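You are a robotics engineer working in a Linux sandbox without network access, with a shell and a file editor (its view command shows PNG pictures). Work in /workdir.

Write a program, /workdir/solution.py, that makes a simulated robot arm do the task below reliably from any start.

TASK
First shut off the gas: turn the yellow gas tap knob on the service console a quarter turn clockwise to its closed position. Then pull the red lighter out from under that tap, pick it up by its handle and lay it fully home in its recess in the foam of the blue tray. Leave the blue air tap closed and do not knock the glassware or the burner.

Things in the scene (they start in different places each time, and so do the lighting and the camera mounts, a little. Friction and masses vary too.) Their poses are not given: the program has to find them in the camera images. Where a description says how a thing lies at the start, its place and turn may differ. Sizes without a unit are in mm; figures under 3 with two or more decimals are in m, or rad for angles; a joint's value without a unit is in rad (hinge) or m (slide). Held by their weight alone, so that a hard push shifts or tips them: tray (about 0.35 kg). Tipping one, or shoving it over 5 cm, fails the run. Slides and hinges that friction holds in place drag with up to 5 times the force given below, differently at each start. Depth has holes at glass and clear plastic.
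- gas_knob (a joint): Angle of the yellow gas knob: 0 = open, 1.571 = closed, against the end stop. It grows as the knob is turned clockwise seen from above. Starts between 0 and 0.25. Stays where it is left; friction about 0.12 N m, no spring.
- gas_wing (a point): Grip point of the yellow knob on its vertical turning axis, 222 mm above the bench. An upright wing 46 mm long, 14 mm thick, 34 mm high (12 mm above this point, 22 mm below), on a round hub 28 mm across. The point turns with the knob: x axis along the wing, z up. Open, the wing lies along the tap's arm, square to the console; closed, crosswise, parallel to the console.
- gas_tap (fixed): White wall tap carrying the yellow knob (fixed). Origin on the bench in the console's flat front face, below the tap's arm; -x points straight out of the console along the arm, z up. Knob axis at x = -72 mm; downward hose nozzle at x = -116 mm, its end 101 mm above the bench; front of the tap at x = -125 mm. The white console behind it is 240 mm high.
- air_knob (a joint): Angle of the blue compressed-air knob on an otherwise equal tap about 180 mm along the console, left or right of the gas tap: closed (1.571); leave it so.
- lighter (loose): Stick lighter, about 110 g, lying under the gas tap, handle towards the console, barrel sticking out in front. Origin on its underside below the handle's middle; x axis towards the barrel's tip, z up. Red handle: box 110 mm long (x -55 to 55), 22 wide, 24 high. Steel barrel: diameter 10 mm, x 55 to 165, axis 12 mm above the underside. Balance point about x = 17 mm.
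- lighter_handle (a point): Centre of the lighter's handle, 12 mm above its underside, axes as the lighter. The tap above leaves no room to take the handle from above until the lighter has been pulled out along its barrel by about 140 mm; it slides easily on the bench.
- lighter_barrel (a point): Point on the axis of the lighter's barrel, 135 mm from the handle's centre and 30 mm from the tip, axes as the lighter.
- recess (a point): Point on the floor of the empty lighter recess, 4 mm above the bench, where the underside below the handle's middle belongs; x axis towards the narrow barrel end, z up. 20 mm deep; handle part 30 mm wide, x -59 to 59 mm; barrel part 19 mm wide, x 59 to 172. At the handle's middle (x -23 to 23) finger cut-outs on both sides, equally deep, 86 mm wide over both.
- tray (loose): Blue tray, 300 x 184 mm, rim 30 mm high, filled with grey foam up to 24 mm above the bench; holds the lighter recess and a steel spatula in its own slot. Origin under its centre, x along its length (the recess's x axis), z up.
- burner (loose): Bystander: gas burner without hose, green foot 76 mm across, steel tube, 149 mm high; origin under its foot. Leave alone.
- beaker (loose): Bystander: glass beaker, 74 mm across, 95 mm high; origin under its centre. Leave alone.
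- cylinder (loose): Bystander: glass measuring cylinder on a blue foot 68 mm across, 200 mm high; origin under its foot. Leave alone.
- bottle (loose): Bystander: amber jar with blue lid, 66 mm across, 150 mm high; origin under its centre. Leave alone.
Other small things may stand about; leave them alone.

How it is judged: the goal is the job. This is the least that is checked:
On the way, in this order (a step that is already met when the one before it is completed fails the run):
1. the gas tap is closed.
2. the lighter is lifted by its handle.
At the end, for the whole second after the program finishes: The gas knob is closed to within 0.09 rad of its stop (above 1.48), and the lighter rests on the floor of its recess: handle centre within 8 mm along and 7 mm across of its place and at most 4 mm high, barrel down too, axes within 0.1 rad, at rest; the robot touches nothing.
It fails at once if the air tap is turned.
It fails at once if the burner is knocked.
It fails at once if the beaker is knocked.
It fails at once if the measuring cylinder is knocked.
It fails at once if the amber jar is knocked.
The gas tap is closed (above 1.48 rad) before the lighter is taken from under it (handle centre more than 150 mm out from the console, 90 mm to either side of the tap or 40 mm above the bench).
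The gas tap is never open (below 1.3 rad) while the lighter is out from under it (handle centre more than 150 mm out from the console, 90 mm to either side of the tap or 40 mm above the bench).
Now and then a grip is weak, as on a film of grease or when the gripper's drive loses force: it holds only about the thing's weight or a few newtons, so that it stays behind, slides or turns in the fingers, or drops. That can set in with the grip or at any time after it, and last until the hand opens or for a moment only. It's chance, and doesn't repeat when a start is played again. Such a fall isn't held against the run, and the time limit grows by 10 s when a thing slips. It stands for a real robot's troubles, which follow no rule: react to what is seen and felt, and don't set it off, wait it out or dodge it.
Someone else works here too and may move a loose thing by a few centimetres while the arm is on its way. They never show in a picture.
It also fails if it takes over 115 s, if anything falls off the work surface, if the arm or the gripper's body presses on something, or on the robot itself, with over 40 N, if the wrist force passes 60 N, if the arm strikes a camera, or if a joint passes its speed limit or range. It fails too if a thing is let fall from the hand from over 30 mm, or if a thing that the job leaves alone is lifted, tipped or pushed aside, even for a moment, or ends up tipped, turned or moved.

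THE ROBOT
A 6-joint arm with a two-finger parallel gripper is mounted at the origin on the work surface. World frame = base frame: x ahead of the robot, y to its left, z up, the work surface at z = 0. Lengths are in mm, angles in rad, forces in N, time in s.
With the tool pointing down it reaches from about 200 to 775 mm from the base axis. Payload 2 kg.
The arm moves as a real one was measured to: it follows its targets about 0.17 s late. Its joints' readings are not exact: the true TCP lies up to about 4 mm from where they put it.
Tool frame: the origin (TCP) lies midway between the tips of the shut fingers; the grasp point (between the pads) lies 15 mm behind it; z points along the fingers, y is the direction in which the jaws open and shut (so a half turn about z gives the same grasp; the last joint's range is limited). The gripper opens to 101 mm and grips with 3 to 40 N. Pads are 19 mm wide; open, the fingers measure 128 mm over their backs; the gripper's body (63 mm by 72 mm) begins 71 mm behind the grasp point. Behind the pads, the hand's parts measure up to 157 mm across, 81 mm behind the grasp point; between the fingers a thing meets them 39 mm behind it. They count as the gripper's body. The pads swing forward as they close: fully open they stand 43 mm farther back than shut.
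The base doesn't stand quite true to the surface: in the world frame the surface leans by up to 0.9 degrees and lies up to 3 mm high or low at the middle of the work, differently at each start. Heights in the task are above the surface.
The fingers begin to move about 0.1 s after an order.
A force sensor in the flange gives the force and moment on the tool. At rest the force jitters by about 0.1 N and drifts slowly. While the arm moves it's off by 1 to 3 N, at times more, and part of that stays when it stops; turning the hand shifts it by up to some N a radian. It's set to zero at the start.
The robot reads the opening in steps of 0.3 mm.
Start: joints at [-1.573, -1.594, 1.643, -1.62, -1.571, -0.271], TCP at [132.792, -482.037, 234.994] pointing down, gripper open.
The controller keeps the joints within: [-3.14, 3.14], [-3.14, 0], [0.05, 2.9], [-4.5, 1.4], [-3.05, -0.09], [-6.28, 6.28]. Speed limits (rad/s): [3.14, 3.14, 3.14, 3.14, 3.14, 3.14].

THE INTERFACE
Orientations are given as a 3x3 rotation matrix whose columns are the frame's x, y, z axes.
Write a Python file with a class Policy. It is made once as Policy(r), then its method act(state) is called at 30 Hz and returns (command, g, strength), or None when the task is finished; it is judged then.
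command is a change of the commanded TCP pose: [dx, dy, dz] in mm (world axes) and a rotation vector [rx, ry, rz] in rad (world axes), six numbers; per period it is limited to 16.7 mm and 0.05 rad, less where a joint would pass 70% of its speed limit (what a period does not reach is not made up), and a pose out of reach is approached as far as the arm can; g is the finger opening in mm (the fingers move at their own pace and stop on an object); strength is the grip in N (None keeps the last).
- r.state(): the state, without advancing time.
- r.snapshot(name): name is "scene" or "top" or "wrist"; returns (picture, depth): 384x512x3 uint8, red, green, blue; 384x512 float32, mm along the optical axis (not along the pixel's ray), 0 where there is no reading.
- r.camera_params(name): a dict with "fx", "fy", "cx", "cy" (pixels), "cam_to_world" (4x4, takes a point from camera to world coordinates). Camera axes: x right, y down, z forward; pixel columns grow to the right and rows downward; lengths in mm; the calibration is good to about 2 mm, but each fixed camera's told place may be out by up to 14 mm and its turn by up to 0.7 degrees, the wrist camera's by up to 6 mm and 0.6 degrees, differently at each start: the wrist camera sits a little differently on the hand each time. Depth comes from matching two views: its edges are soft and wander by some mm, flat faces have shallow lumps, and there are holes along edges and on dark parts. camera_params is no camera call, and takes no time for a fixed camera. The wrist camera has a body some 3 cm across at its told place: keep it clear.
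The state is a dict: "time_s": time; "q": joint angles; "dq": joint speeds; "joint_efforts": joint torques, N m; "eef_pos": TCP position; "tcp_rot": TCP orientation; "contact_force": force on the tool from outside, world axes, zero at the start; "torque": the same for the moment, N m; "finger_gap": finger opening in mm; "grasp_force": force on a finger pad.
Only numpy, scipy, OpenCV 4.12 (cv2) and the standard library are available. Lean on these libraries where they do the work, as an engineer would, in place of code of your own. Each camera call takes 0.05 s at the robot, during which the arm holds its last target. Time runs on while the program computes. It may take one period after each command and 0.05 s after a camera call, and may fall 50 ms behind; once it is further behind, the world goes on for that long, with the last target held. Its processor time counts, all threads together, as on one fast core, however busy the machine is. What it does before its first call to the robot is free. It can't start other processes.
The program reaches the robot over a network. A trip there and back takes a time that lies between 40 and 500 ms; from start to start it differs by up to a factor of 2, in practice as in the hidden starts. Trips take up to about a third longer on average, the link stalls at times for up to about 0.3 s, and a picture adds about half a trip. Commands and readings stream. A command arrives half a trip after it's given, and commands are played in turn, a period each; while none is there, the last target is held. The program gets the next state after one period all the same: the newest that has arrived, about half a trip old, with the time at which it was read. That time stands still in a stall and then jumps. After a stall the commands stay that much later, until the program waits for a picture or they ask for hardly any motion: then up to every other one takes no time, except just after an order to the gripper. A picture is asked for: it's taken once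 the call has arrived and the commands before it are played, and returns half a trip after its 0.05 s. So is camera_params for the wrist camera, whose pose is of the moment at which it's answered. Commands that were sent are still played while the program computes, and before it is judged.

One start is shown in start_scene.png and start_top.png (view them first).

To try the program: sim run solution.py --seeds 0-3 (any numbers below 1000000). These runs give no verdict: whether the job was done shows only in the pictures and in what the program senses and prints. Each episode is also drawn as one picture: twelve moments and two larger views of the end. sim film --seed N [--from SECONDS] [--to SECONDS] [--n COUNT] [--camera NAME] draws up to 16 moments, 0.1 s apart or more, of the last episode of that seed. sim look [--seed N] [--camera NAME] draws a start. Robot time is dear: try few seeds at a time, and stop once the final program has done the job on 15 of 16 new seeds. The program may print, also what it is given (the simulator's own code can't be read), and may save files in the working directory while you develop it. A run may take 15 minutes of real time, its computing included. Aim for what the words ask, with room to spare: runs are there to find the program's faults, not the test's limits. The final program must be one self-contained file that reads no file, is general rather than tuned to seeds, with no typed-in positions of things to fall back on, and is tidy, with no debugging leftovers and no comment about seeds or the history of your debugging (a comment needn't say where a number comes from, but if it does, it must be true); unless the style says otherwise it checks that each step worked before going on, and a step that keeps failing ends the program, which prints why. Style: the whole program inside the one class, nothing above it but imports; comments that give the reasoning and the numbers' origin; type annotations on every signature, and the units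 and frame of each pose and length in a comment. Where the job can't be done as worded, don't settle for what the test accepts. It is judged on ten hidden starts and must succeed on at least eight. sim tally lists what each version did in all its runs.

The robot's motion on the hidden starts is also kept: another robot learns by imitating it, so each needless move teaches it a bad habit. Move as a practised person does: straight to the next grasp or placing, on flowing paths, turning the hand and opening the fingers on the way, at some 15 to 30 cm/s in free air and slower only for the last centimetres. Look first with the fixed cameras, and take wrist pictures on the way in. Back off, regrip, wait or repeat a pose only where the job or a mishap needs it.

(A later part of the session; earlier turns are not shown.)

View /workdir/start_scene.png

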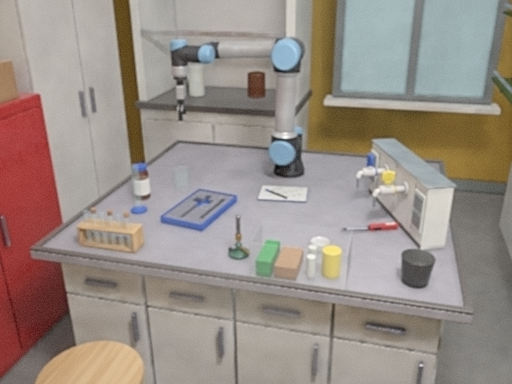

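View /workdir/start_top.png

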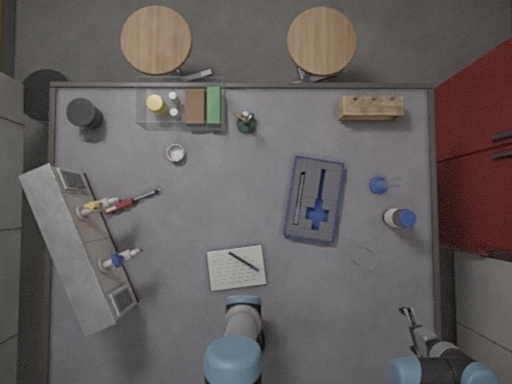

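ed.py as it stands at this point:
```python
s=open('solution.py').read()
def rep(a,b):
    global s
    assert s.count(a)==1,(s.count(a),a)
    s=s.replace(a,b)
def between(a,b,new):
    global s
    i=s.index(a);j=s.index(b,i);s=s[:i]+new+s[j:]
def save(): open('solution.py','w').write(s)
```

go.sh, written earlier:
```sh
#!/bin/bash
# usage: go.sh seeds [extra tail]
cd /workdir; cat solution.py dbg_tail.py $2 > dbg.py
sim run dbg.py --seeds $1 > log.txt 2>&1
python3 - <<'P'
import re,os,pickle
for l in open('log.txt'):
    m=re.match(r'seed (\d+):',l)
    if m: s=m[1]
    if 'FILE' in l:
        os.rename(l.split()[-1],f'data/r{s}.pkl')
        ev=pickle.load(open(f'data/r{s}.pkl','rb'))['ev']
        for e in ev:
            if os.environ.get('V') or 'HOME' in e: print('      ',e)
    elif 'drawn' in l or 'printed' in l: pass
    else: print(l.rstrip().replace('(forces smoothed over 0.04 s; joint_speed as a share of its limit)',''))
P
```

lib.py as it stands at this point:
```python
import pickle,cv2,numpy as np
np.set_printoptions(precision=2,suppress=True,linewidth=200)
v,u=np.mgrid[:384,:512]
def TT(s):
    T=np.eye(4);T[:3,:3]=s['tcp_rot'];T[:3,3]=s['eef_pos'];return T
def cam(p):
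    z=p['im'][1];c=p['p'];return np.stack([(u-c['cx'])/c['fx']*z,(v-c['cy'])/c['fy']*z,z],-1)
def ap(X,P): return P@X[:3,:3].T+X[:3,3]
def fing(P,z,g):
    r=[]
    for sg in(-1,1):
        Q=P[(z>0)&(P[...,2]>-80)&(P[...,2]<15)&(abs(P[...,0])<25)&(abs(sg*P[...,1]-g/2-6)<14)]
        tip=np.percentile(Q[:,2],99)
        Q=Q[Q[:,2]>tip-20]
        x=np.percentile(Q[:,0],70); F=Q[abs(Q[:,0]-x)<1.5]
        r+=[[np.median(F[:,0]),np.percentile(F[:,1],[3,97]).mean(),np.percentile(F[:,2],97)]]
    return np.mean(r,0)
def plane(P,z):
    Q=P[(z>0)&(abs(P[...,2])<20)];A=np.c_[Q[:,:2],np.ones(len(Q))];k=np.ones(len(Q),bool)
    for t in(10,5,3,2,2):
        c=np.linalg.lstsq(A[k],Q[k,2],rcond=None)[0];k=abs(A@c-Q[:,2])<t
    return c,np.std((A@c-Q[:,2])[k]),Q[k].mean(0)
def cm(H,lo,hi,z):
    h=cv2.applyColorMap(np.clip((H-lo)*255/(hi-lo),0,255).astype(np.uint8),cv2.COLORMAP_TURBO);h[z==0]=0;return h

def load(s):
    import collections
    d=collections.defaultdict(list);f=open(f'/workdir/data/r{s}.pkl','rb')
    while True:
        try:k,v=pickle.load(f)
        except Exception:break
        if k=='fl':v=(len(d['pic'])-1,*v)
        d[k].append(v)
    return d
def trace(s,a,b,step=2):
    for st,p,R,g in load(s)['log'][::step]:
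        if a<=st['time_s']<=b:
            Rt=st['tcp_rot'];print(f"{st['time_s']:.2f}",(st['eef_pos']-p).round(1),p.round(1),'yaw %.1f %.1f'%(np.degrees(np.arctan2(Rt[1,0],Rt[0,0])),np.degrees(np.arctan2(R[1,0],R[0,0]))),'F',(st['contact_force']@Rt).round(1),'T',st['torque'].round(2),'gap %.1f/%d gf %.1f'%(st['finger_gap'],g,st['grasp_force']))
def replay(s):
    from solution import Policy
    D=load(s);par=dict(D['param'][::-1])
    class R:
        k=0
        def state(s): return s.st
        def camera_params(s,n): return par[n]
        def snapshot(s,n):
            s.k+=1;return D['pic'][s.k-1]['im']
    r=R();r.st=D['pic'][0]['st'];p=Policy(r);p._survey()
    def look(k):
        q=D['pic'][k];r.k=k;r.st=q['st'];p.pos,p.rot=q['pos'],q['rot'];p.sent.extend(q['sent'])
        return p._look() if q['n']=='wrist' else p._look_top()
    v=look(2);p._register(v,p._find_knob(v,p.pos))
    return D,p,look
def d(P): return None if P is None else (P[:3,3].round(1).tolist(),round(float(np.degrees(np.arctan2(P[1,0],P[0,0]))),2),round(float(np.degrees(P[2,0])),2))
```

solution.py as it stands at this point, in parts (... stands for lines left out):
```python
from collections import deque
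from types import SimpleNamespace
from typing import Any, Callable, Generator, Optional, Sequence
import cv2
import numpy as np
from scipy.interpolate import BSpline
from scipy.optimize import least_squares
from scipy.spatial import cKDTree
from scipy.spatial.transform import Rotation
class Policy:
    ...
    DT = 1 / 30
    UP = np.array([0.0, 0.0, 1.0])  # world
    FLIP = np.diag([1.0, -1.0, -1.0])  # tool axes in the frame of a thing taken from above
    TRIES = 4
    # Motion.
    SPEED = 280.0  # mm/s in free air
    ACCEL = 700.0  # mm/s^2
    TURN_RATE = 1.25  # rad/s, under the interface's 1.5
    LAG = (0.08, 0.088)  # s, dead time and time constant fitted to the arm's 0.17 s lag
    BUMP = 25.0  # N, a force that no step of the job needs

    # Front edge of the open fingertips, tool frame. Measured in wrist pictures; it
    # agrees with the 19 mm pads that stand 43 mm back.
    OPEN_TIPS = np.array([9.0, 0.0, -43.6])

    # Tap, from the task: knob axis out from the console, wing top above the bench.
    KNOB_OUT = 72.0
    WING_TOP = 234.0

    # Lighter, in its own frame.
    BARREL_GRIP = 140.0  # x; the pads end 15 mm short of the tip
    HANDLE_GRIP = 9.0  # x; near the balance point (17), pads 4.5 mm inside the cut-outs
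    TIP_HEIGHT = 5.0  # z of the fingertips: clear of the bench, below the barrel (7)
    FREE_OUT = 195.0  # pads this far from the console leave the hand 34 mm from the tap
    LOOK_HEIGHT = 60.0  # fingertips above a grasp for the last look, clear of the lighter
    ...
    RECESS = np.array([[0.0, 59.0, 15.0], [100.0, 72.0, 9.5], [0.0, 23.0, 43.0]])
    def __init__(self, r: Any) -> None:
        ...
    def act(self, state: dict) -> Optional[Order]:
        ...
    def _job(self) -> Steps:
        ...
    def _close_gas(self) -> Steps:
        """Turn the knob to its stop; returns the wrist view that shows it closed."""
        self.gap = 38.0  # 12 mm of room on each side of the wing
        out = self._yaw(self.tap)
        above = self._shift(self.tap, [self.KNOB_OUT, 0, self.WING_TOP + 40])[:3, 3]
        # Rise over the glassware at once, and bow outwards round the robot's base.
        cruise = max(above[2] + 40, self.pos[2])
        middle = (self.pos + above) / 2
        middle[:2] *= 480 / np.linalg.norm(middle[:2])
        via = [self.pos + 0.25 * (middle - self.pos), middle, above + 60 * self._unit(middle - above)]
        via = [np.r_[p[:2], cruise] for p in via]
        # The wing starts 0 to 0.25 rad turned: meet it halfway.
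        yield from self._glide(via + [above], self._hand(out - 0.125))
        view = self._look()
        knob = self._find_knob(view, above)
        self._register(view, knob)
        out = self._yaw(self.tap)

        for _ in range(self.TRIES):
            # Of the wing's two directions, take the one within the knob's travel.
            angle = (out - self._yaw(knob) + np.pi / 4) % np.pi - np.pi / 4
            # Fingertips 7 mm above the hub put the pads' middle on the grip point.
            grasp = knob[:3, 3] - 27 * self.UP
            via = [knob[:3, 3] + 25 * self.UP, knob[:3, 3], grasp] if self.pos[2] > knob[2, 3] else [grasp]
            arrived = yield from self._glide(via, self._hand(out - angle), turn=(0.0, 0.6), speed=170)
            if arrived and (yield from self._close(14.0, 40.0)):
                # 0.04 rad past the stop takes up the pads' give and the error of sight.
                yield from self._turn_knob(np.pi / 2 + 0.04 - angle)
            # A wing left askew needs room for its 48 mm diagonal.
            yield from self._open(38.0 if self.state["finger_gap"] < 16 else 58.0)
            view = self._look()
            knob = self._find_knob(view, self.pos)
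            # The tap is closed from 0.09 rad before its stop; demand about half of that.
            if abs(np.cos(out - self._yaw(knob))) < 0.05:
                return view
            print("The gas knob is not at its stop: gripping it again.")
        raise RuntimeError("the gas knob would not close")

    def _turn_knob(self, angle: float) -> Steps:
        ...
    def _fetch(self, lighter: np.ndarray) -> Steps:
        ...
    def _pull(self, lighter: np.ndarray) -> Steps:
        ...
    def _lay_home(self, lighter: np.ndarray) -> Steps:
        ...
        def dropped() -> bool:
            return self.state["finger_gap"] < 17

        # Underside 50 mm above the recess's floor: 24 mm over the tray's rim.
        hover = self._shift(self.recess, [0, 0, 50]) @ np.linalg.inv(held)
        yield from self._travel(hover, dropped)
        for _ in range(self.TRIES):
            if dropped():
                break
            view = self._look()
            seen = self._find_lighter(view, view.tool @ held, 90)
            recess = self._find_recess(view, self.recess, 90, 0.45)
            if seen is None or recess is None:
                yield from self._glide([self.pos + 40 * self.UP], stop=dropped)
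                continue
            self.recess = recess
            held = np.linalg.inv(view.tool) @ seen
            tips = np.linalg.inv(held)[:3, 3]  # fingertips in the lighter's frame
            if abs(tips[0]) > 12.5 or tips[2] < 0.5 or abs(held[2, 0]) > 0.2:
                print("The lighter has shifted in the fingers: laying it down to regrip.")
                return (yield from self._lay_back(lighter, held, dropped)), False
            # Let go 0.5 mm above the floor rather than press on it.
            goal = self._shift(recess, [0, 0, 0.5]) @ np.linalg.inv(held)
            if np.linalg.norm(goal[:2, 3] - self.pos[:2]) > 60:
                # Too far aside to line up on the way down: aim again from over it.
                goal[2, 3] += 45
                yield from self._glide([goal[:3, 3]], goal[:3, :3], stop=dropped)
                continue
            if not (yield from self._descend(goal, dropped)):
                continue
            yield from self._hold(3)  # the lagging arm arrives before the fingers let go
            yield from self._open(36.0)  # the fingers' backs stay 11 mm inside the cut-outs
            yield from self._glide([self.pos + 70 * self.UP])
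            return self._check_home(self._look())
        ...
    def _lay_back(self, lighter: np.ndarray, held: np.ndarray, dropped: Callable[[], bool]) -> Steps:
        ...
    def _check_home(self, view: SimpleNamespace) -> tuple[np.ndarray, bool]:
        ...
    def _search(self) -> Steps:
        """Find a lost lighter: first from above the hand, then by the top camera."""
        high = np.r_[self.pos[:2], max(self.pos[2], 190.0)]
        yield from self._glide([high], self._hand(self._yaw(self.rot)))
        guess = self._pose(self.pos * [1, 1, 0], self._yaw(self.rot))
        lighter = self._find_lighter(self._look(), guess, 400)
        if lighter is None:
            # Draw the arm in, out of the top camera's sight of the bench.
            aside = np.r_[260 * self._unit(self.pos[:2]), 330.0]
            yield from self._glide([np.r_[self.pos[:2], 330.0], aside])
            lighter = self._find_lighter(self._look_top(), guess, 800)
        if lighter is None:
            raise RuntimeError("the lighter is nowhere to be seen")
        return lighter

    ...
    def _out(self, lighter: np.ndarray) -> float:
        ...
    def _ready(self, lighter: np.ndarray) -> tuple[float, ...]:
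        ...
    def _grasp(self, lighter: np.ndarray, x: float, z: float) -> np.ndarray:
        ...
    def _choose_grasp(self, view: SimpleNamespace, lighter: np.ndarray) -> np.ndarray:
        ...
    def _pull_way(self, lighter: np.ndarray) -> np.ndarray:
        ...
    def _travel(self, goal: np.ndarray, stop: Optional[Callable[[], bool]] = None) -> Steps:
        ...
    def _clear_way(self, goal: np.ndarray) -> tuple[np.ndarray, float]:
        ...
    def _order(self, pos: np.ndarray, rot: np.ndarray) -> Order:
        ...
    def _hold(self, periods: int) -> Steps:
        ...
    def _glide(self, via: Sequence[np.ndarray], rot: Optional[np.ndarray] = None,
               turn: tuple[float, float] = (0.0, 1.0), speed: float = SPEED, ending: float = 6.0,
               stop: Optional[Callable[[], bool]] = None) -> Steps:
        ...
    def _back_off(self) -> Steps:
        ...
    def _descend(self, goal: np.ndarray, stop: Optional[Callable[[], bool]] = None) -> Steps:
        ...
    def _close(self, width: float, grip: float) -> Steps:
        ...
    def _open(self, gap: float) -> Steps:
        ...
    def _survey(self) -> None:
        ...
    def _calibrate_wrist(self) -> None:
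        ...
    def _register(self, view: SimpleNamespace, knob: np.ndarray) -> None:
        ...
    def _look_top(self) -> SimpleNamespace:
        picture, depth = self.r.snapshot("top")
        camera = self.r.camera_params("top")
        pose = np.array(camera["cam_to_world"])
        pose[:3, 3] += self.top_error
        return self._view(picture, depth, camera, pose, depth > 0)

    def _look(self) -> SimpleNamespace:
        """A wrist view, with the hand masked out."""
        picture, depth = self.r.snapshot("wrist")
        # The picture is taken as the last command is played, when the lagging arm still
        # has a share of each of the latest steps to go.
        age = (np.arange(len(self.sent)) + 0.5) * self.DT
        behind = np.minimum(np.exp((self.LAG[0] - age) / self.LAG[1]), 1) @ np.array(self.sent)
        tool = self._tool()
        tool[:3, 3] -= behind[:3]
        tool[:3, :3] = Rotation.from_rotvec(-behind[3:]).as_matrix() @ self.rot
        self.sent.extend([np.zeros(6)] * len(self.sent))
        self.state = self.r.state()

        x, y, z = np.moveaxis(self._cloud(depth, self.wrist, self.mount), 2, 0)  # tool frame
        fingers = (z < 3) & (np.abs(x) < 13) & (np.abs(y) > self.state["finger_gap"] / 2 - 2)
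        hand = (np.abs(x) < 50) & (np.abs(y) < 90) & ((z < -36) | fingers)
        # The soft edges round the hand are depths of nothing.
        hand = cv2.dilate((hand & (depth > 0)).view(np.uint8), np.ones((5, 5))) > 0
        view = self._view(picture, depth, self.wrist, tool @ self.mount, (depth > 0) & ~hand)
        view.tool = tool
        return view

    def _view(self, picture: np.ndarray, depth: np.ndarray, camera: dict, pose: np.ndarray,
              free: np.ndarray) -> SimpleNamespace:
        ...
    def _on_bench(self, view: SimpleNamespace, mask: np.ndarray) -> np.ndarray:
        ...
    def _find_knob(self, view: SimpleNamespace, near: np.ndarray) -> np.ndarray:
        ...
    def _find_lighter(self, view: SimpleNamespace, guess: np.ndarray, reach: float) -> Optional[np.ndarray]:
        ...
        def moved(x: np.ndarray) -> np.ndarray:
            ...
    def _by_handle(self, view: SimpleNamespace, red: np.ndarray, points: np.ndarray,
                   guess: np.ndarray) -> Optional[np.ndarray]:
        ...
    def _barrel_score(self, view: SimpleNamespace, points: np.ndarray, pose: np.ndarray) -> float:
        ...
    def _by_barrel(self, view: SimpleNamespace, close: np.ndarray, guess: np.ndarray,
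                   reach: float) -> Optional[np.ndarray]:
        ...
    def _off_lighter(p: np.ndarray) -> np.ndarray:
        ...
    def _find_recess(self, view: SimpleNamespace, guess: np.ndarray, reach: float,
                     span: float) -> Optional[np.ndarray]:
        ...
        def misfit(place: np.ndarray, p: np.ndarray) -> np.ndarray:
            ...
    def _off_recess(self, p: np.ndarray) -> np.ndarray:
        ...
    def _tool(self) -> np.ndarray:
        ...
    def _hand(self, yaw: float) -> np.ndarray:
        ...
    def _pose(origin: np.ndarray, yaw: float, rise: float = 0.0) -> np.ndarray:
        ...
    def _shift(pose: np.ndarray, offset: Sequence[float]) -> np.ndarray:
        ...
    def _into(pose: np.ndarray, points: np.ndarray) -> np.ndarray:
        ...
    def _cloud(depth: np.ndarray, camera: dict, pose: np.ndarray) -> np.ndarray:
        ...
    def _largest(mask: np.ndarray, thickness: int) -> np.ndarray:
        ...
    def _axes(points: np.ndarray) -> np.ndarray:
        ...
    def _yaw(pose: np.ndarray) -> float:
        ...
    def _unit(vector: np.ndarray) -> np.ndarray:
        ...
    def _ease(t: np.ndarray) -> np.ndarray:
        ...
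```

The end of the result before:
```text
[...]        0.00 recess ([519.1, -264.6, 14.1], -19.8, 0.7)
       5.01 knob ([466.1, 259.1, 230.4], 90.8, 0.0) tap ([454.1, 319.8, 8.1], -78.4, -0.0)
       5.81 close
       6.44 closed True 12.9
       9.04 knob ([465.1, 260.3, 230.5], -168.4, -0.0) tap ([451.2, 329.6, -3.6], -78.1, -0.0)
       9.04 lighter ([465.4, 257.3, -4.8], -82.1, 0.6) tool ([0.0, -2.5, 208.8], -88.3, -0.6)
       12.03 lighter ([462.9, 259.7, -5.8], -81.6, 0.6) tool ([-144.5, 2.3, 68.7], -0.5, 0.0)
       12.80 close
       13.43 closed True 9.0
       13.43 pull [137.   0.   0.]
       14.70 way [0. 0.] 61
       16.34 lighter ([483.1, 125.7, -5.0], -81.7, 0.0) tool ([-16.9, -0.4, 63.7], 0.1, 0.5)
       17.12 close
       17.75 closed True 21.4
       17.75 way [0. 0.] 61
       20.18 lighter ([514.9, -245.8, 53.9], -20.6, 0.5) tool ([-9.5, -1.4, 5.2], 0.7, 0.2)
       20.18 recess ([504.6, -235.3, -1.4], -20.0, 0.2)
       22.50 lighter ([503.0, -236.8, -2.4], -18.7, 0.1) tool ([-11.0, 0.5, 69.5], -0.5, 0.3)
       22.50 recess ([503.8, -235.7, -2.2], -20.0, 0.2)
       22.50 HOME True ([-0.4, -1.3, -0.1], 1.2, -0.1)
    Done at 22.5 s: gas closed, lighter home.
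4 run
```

```bash
cd /workdir; cat > p2.py <<'E'
from ed import *
rep("OPEN_TIPS = np.array([9.0, 0.0, -43.6])","OPEN_TIPS = np.array([8.2, 0.0, -43.6])")
rep('''    # Front edge of the open fingertips, tool frame. Measured in wrist pictures; it
    # agrees with the 19 mm pads that stand 43 mm back.''','''    # Middle of the open fingertips' front edges, tool frame, as measured in wrist pictures.''')
rep('''self._hand(out - 0.125))
        view = self._look()''','''self._hand(out - 0.125))
        view = yield from self._look()''')
s2=None
import ed
ed.s=ed.s.replace("view = self._look()","view = yield from self._look()").replace("self._check_home(self._look())","self._check_home((yield from self._look()))").replace("self._find_lighter(self._look(), guess","self._find_lighter((yield from self._look()), guess")
between("    def _look(self)","        x, y, z = np.moveaxis",'''    def _behind(self) -> np.ndarray:
        """The part of the latest steps (world) that the lagging arm has still to make."""
        age = (np.arange(len(self.sent)) + 0.5) * self.DT
        return np.minimum(np.exp((self.LAG[0] - age) / self.LAG[1]), 1) @ np.array(self.sent)

    def _look(self) -> Steps:
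        """Returns a wrist view, with the hand masked out."""
        # The picture is taken as the last command is played. A stall of the link shifts
        # that moment, so let the arm come close enough for the shift not to matter.
        for _ in range(30):
            if np.linalg.norm(self._behind()[:3]) < 2.5 and np.linalg.norm(self.state["eef_pos"] - self.pos) < 20:
                break
            yield from self._hold(1)
        picture, depth = self.r.snapshot("wrist")
        behind = self._behind()
        tool = self._tool()
        tool[:3, 3] -= behind[:3]
        tool[:3, :3] = Rotation.from_rotvec(-behind[3:]).as_matrix() @ self.rot
        self.sent.extend([np.zeros(6)] * len(self.sent))
        self.state = self.r.state()

''')
rep('''            held = np.linalg.inv(view.tool) @ seen
''','''            # The pads centre and square the handle; it can only slide or pitch between them.
            seen = np.linalg.inv(view.tool) @ seen
            held = self._pose(seen[:3, 3] * [1, 0, 1], 0, np.arcsin(seen[2, 0]))
            held[:3, :3] = held[:3, :3] @ self.FLIP
''')
save()
s=open('lib.py').read()
s=s.replace("return p._look() if q['n']=='wrist' else p._look_top()","""if q['n']!='wrist': return p._look_top()
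        p._hold=lambda n:iter(())
        try: next(p._look())
        except StopIteration as e: return e.value""")
open('lib.py','w').write(s)
E
python3 p2.py; ./go.sh 4-11
```

```text
seed 4: ran (24.34 s, 0.07 s of it while the program computed)
  peaks : {'wrist_N': 9.32, 'joint_speed': 0.53}
       22.94 HOME True ([-0.8, -0.3, -0.1], 0.4, -0.1)
    Done at 22.9 s: gas closed, lighter home.
seed 5: ran (22.87 s, 0.07 s of it while the program computed)
  peaks : {'wrist_N': 10.05, 'joint_speed': 0.46}
    The lighter slipped out of the fingers.
    Giving up at 21.2 s: the lighter lies where the hand would hit the taps
seed 6: ran (25.47 s, 0.07 s of it while the program computed)
  peaks : {'wrist_N': 8.89, 'joint_speed': 0.52}
       24.07 HOME True ([-0.6, -1.4, -0.2], 0.3, -0.0)
    Done at 24.1 s: gas closed, lighter home.
seed 7: ran (26.77 s, 0.07 s of it while the program computed)
  peaks : {'wrist_N': 6.07, 'joint_speed': 0.56}
       25.39 HOME True ([-0.3, -0.4, -0.2], 0.4, -0.0)
    Done at 25.4 s: gas closed, lighter home.
seed 8: ran (25.3 s, 0.06 s of it while the program computed)
  peaks : {'wrist_N': 5.67, 'joint_speed': 0.54}; upsets: ['tray was moved 16 mm at 20.3 s']
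       23.90 HOME True ([-1.4, -1.4, -0.1], 2.0, 0.0)
    Done at 23.9 s: gas closed, lighter home.
seed 9: ran (23.09 s, 0.06 s of it while the program computed)
  peaks : {'wrist_N': 8.22, 'joint_speed': 0.52}; upsets: ['tray was moved 22 mm at 18.3 s']
       21.73 HOME True ([-0.6, -1.6, -0.0], 0.6, -0.1)
    Done at 21.7 s: gas closed, lighter home.
seed 10: ran (26.97 s, 0.05 s of it while the program computed)
  peaks : {'wrist_N': 14.2, 'joint_speed': 0.55}
       25.58 HOME True ([-0.9, 0.8, -0.1], 0.2, -0.1)
    Done at 25.6 s: gas closed, lighter home.
seed 11: ran (30.99 s, 0.07 s of it while the program computed)
  peaks : {'wrist_N': 7.02, 'joint_speed': 0.52}
       24.27 HOME False ([-1.5, -0.4, 0.1], 3.8, 1.5)
       29.61 HOME True ([-0.4, 0.0, -0.1], -1.7, -0.0)
    The lighter is not seated: taking it up again.
    Done at 29.6 s: gas closed, lighter home.
8 run
```

```bash
cd /workdir; cat > show.py <<'E'
import sys
from lib import *
D=load(sys.argv[1]);print('\n'.join(D['ev']));a=int(sys.argv[2])
ims=[p['im'][0][...,::-1] for p in D['pic'][a:a+9]];n=len(ims);ims+=[ims[0]*0]*9
cv2.imwrite(f'pics/d{sys.argv[1]}.png',np.vstack([np.hstack(ims[i:i+3]) for i in range(0,n,3)]))
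E
python3 show.py 5 4; python3 show.py 11 5; python3 show.py 8 5; python3 -c "
from lib import *
trace(5,16.8,21,3)"; ls -t pics | head -12
```

View /workdir/pics/d5.png

View /workdir/pics/d11.png

```text
0.00 recess ([541.4, -179.2, -8.4], 1.1, -0.1)
5.32 knob ([518.5, 408.8, 237.4], 98.0, 0.0) tap ([506.7, 476.7, -3.3], -77.3, -0.0)
6.03 close
6.58 closed True 13.2
9.16 knob ([518.1, 407.1, 238.3], -167.3, -0.0) tap ([504.1, 479.4, 3.4], -78.5, -0.0)
9.16 lighter ([510.1, 409.6, 3.3], -79.0, -0.3) tool ([8.6, 3.1, 207.6], -91.8, 0.3)
12.19 lighter ([507.6, 411.6, 1.2], -78.7, 0.2) tool ([-142.9, 2.0, 64.2], -0.2, -0.4)
12.96 close
13.53 closed True 9.0
13.53 pull [141.   0.   0.]
14.82 way [0. 0.] 68
16.45 lighter ([535.3, 275.3, 1.2], -79.2, -0.4) tool ([-12.7, -0.5, 61.9], 0.5, 0.5)
17.22 close
17.75 closed True 21.4
17.75 way [0. 0.] 68
19.73 lighter ([534.3, 274.3, 0.2], -79.9, -0.4) tool ([-87.6, -22.1, 187.9], 7.0, 0.4)
19.73 way [0. 0.] 68
21.49 lighter ([535.5, 269.2, 1.2], 100.9, 0.7) tool ([-5.2, -0.5, 60.8], 179.2, -0.3)
0.00 recess ([406.9, -323.9, 1.6], 19.4, -0.1)
4.88 knob ([522.0, 262.6, 229.1], 62.7, 0.0) tap ([540.4, 327.2, -4.4], -114.2, -0.0)
5.61 close
6.17 closed True 12.9
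8.82 knob ([522.4, 262.4, 229.1], 156.0, 0.0) tap ([552.0, 328.0, -4.9], -114.6, -0.0)
8.82 lighter ([533.0, 254.1, -6.0], -111.9, 0.1) tool ([-12.9, -2.6, 208.7], -95.0, -0.1)
11.93 lighter ([530.0, 256.4, -7.8], -112.3, 0.8) tool ([-141.4, 3.6, 63.7], 0.4, -0.7)
12.70 close
13.27 closed True 9.0
13.27 pull [134.   0.   0.]
14.53 way [0. 0.] 60
16.18 lighter ([479.8, 134.2, -6.0], -112.4, 0.5) tool ([-12.7, 0.1, 61.5], 0.1, 0.4)
16.94 close
17.48 closed True 21.4
17.48 way [0. 0.] 60
20.78 lighter ([418.9, -320.8, 51.3], 18.9, -0.2) tool ([-8.8, -0.3, 5.2], 0.5, 0.1)
20.78 recess None
21.79 lighter ([418.6, -323.3, 89.0], 19.3, -0.1) tool ([-9.0, 0.3, 5.3], 0.0, -0.0)
21.79 recess ([416.6, -326.7, 0.3], 19.6, -0.4)
24.27 lighter ([415.6, -327.6, 0.3], 23.2, 1.1) tool ([-9.7, 0.6, 74.0], -3.6, -1.5)
24.27 recess ([416.9, -326.8, 0.2], 19.3, -0.4)
24.27 HOME False ([-1.5, -0.4, 0.1], 3.8, 1.5)
25.05 lighter ([415.8, -327.0, 0.4], 22.6, 1.0) tool ([-8.6, -0.4, 62.2], -0.2, -0.2)
25.81 close
26.35 closed True 21.6
27.38 lighter ([417.5, -325.9, 47.2], 16.8, -1.8) tool ([-8.1, -0.5, 5.6], 2.7, 1.4)
27.38 recess ([417.0, -326.2, 0.3], 19.5, -0.4)
29.61 lighter ([416.2, -326.8, 0.0], 17.5, -0.4) tool ([-10.3, 0.3, 74.5], 2.0, 1.4)
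29.61 recess ([416.6, -326.7, 0.1], 19.2, -0.4)
29.61 HOME True ([-0.4, 0.0, -0.1], -1.7, -0.0)
0.00 recess ([455.1, -245.4, 8.3], 16.0, -0.4)
5.73 knob ([572.9, 377.9, 232.3], 95.4, 0.0) tap ([554.4, 439.1, 2.6], -74.8, -0.0)
6.50 close
7.13 closed True 12.9
9.72 knob ([573.5, 376.6, 233.1], -164.4, -0.0) tap ([554.5, 447.5, -1.7], -75.2, -0.0)
9.72 lighter ([568.0, 371.6, -2.3], -78.2, 0.1) tool ([7.3, -4.0, 208.1], -89.2, -0.1)
12.82 lighter ([566.0, 372.0, -3.2], -78.5, 0.5) tool ([-141.2, 1.9, 63.0], 0.2, -0.4)
13.59 close
14.19 closed True 9.0
14.19 pull [132.   0.   0.]
15.43 way [0. 0.] 63
17.13 lighter ([591.3, 245.6, -2.9], -78.7, 0.3) tool ([-14.0, 0.6, 61.8], 0.3, 0.2)
17.90 close
18.51 closed True 21.4
18.51 way [0. 0.] 63
21.54 lighter ([457.2, -234.7, 55.1], 15.6, -0.4) tool ([-7.9, 0.0, 4.5], 0.4, 0.0)
21.54 recess ([461.4, -226.7, 2.8], 16.4, -0.9)
23.90 lighter ([460.3, -228.4, 2.7], 18.1, -0.9) tool ([-8.5, 1.2, 73.4], -1.7, 0.0)
23.90 recess ([461.2, -226.6, 2.7], 16.1, -0.9)
23.90 HOME True ([-1.4, -1.4, -0.1], 2.0, 0.0)
16.82 [ 0.1 -1.  36.7] [537.  266.4  22.2] yaw -78.8 -79.2 F [ 0.6  0.6 -2.1] T [-0.02 -0.04 -0.03] gap 44.1/44 gf 0.0
16.92 [ 0.2 -0.5 36.1] [537.  266.4  15.4] yaw -78.9 -79.2 F [ 1.3 -1.  -0.9] T [-0.03 -0.11 -0.06] gap 44.1/44 gf 0.0
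17.02 [ 0.2 -0.3 29.6] [537.  266.4  10.8] yaw -79.1 -79.2 F [ 0.2 -1.1 -1.9] T [-0.08 -0.07 -0.05] gap 44.1/44 gf 0.0
17.12 [ 0.1 -0.2 20.9] [537.  266.5   7.6] yaw -79.2 -79.2 F [ 1.9 -1.1 -1.1] T [-0.06 -0.07 -0.04] gap 44.1/44 gf 0.0
17.22 [-0.  -0.1 14.6] [537.  266.5   6.1] yaw -79.2 -79.2 F [ 0.6 -1.7  0.4] T [-0.03 -0.07 -0.03] gap 44.1/0 gf 0.0
17.32 [-0.1 -0.1  8. ] [537.  266.5   6.1] yaw -79.2 -79.2 F [ 0.4 -0.  -1.2] T [-0.03 -0.06 -0.02] gap 44.1/0 gf 0.0
17.43 [-0.  -0.   3.8] [537.  266.5   6.1] yaw -79.2 -79.2 F [ 0.5 -0.2 -0.8] T [-0.03 -0.05 -0.02] gap 44.1/0 gf 0.0
17.52 [-0.1 -0.   1.3] [537.  266.5   6.1] yaw -79.2 -79.2 F [ 0.8 -0.7 -0.2] T [-0.06 -0.08 -0.04] gap 41.0/0 gf 0.0
17.62 [-0.1  0.   0.4] [537.  266.5   6.1] yaw -79.2 -79.2 F [ 0.5 -0.5  0.2] T [-0.03 -0.06 -0.02] gap 28.4/0 gf 0.0
17.73 [0.2 0.  0.4] [537.  266.5   6.1] yaw -79.2 -79.2 F [ 0.9 -0.1 -3.2] T [-0.11  0.09 -0.02] gap 21.4/0 gf 21.7
17.82 [ 0.2  0.2 -4.2] [537.  266.3  10.7] yaw -79.2 -79.2 F [ 0.8  0.5 -5. ] T [-0.16  0.31 -0.02] gap 21.4/0 gf 21.9
17.93 [  0.1   2.1 -15.5] [537.1 264.4  21.8] yaw -79.2 -79.2 F [ 0.9 -1.5 -0.6] T [-0.02 -0.19 -0.05] gap 21.9/0 gf 4.7
18.02 [ -0.3  10.1 -31.6] [537.3 256.3  38. ] yaw -79.2 -79.2 F [ 0.4 -1.5  0.2] T [-0.04 -0.13 -0.05] gap 21.9/0 gf 3.6
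18.12 [ -0.8  28.7 -44.6] [537.7 237.5  53.5] yaw -79.2 -79.0 F [ 0.5 -1.   0.7] T [-0.04 -0.1  -0.03] gap 21.9/0 gf 3.3
18.22 [ -1.5  53.6 -46.8] [538.4 211.5  62.9] yaw -79.2 -77.0 F [0.6 0.5 0.8] T [ 0.03 -0.08 -0.03] gap 21.9/0 gf 3.3
18.32 [ -1.9  76.  -38.5] [539.  184.   67.2] yaw -79.2 -72.8 F [-1.3  0.6  0.2] T [ 0.1  -0.05 -0.02] gap 18.8/0 gf 0.0
18.43 [ -1.2  61.8 -27.1] [539.  184.   71.6] yaw -79.0 -72.8 F [-0.3 -1.5 -0.8] T [ 0.11 -0.05 -0.03] gap 0.3/44 gf 0.0
18.52 [ -0.4  40.4 -26.8] [539. 184.  83.] yaw -77.6 -72.8 F [ 1.7 -2.2  1.3] T [ 0.01 -0.08 -0.05] gap -0.0/44 gf 0.0
18.62 [  0.2  18.9 -38.3] [539.  184.  101.3] yaw -75.3 -72.8 F [ 0.9  0.4 -1.5] T [-0.3  -0.02  0.01] gap -0.0/44 gf 0.0
18.73 [  0.1   5.6 -57.6] [539.  184.  126.5] yaw -73.7 -72.8 F [ 1.5 -0.1  0.4] T [-0.19 -0.04 -0.03] gap 11.2/44 gf 0.0
18.82 [ -0.    1.7 -73.4] [539.  184.  151.2] yaw -73.1 -72.8 F [ 0.3 -0.4  0.1] T [-0.09 -0.05 -0.02] gap 24.2/44 gf 0.0
18.93 [  0.    0.5 -76.5] [539.  184.  168.9] yaw -72.9 -72.8 F [-0.3 -0.3  0.9] T [-0.08 -0.03 -0.03] gap 36.8/44 gf 0.0
19.02 [  0.2   0.2 -66.5] [539.  184.  179.9] yaw -72.9 -72.8 F [0.2 0.2 0.9] T [-0.09  0.   -0.02] gap 43.8/44 gf 0.0
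19.12 [  0.6   0.1 -51. ] [539.  184.  185.9] yaw -72.8 -72.8 F [-0.1 -0.1  0.9] T [-0.04 -0.01 -0.02] gap 44.1/44 gf 0.0
19.23 [  0.6   0.1 -32.2] [539.  184.  189.2] yaw -72.8 -72.8 F [ 1.  -0.7 -0.2] T [-0.04 -0.03 -0.01] gap 44.1/44 gf 0.0
19.32 [  0.5   0.1 -18.4] [539. 184. 190.] yaw -72.8 -72.8 F [ 0.5 -0.4 -0. ] T [-0.05 -0.01 -0.03] gap 44.1/44 gf 0.0
19.43 [ 0.3  0.  -8.2] [539. 184. 189.] yaw -72.8 -72.8 F [ 1.3 -0.2 -1. ] T [-0.08 -0.02 -0.04] gap 44.1/44 gf 0.0
19.82 [0.  0.  7.3] [539.  184.1 182.6] yaw -72.8 -72.8 F [ 0.7 -0.8 -0.1] T [-0.02 -0.06 -0.03] gap 44.1/44 gf 0.0
19.93 [ 0.  -0.2 20.8] [539.  184.2 169.2] yaw -72.8 -72.8 F [ 0.7 -0.6 -0.2] T [-0.04 -0.05 -0.04] gap 44.1/44 gf 0.0
20.02 [ 0.1 -0.7 40.4] [539.  184.7 148.9] yaw -72.8 -73.2 F [ 1.3 -0.5 -0.6] T [-0.06 -0.05 -0.04] gap 44.1/44 gf 0.0
20.12 [ 0.2 -2.2 62.1] [539.  186.3 122.5] yaw -72.8 -74.5 F [ 0.5  0.6 -1.4] T [-0.   -0.03  0.  ] gap 44.1/44 gf 0.0
20.23 [ 0.5 -5.2 77. ] [538.8 189.4  97.1] yaw -72.9 -76.2 F [ 0.6  0.5 -0.7] T [-0.08 -0.01 -0.03] gap 44.1/44 gf 0.0
20.32 [ 0.9 -9.6 80. ] [538.7 194.2  78.8] yaw -73.1 -77.4 F [ 0.6 -0.2 -1. ] T [-0.04 -0.03 -0.02] gap 44.1/44 gf 0.0
20.43 [  1.3 -15.3  65.1] [538.4 201.2  69.1] yaw -74.1 -78.2 F [ 1.  -0.2  0.3] T [-0.07 -0.06 -0.04] gap 44.1/44 gf 0.0
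20.52 [  1.5 -24.4  43.4] [538.  212.5  68.4] yaw -75.3 -78.8 F [-0.4 -1.7 -0.2] T [-0.05 -0.08 -0.04] gap 44.1/44 gf 0.0
20.62 [  1.7 -38.2  21.1] [537.3 230.5  68.4] yaw -76.7 -79.6 F [-0.2 -0.2  1.1] T [-0.1  -0.05 -0.03] gap 44.1/44 gf 0.0
20.73 [  1.8 -49.5   8. ] [536.6 247.9  68.3] yaw -77.7 -79.9 F [ 2.7 -0.1  0.5] T [-0.1  -0.07 -0.05] gap 44.1/44 gf 0.0
20.82 [  1.9 -50.5   4. ] [536.2 258.5  66.8] yaw -78.5 -79.9 F [2.5 0.6 1. ] T [-0.19 -0.05 -0.06] gap 44.1/44 gf 0.0
20.93 [  1.7 -40.8   5.2] [536.  263.6  63.9] yaw -79.2 -79.9 F [ 2.2 -1.  -0.2] T [-0.12 -0.07 -0.06] gap 44.1/44 gf 0.0
d8.png
d11.png
d5.png
film_31_11.png
film_31_10.png
film_31_9.png
film_31_8.png
film_31_7.png
film_31_6.png
film_31_5.png
film_31_4.png
film_23_3.png
```

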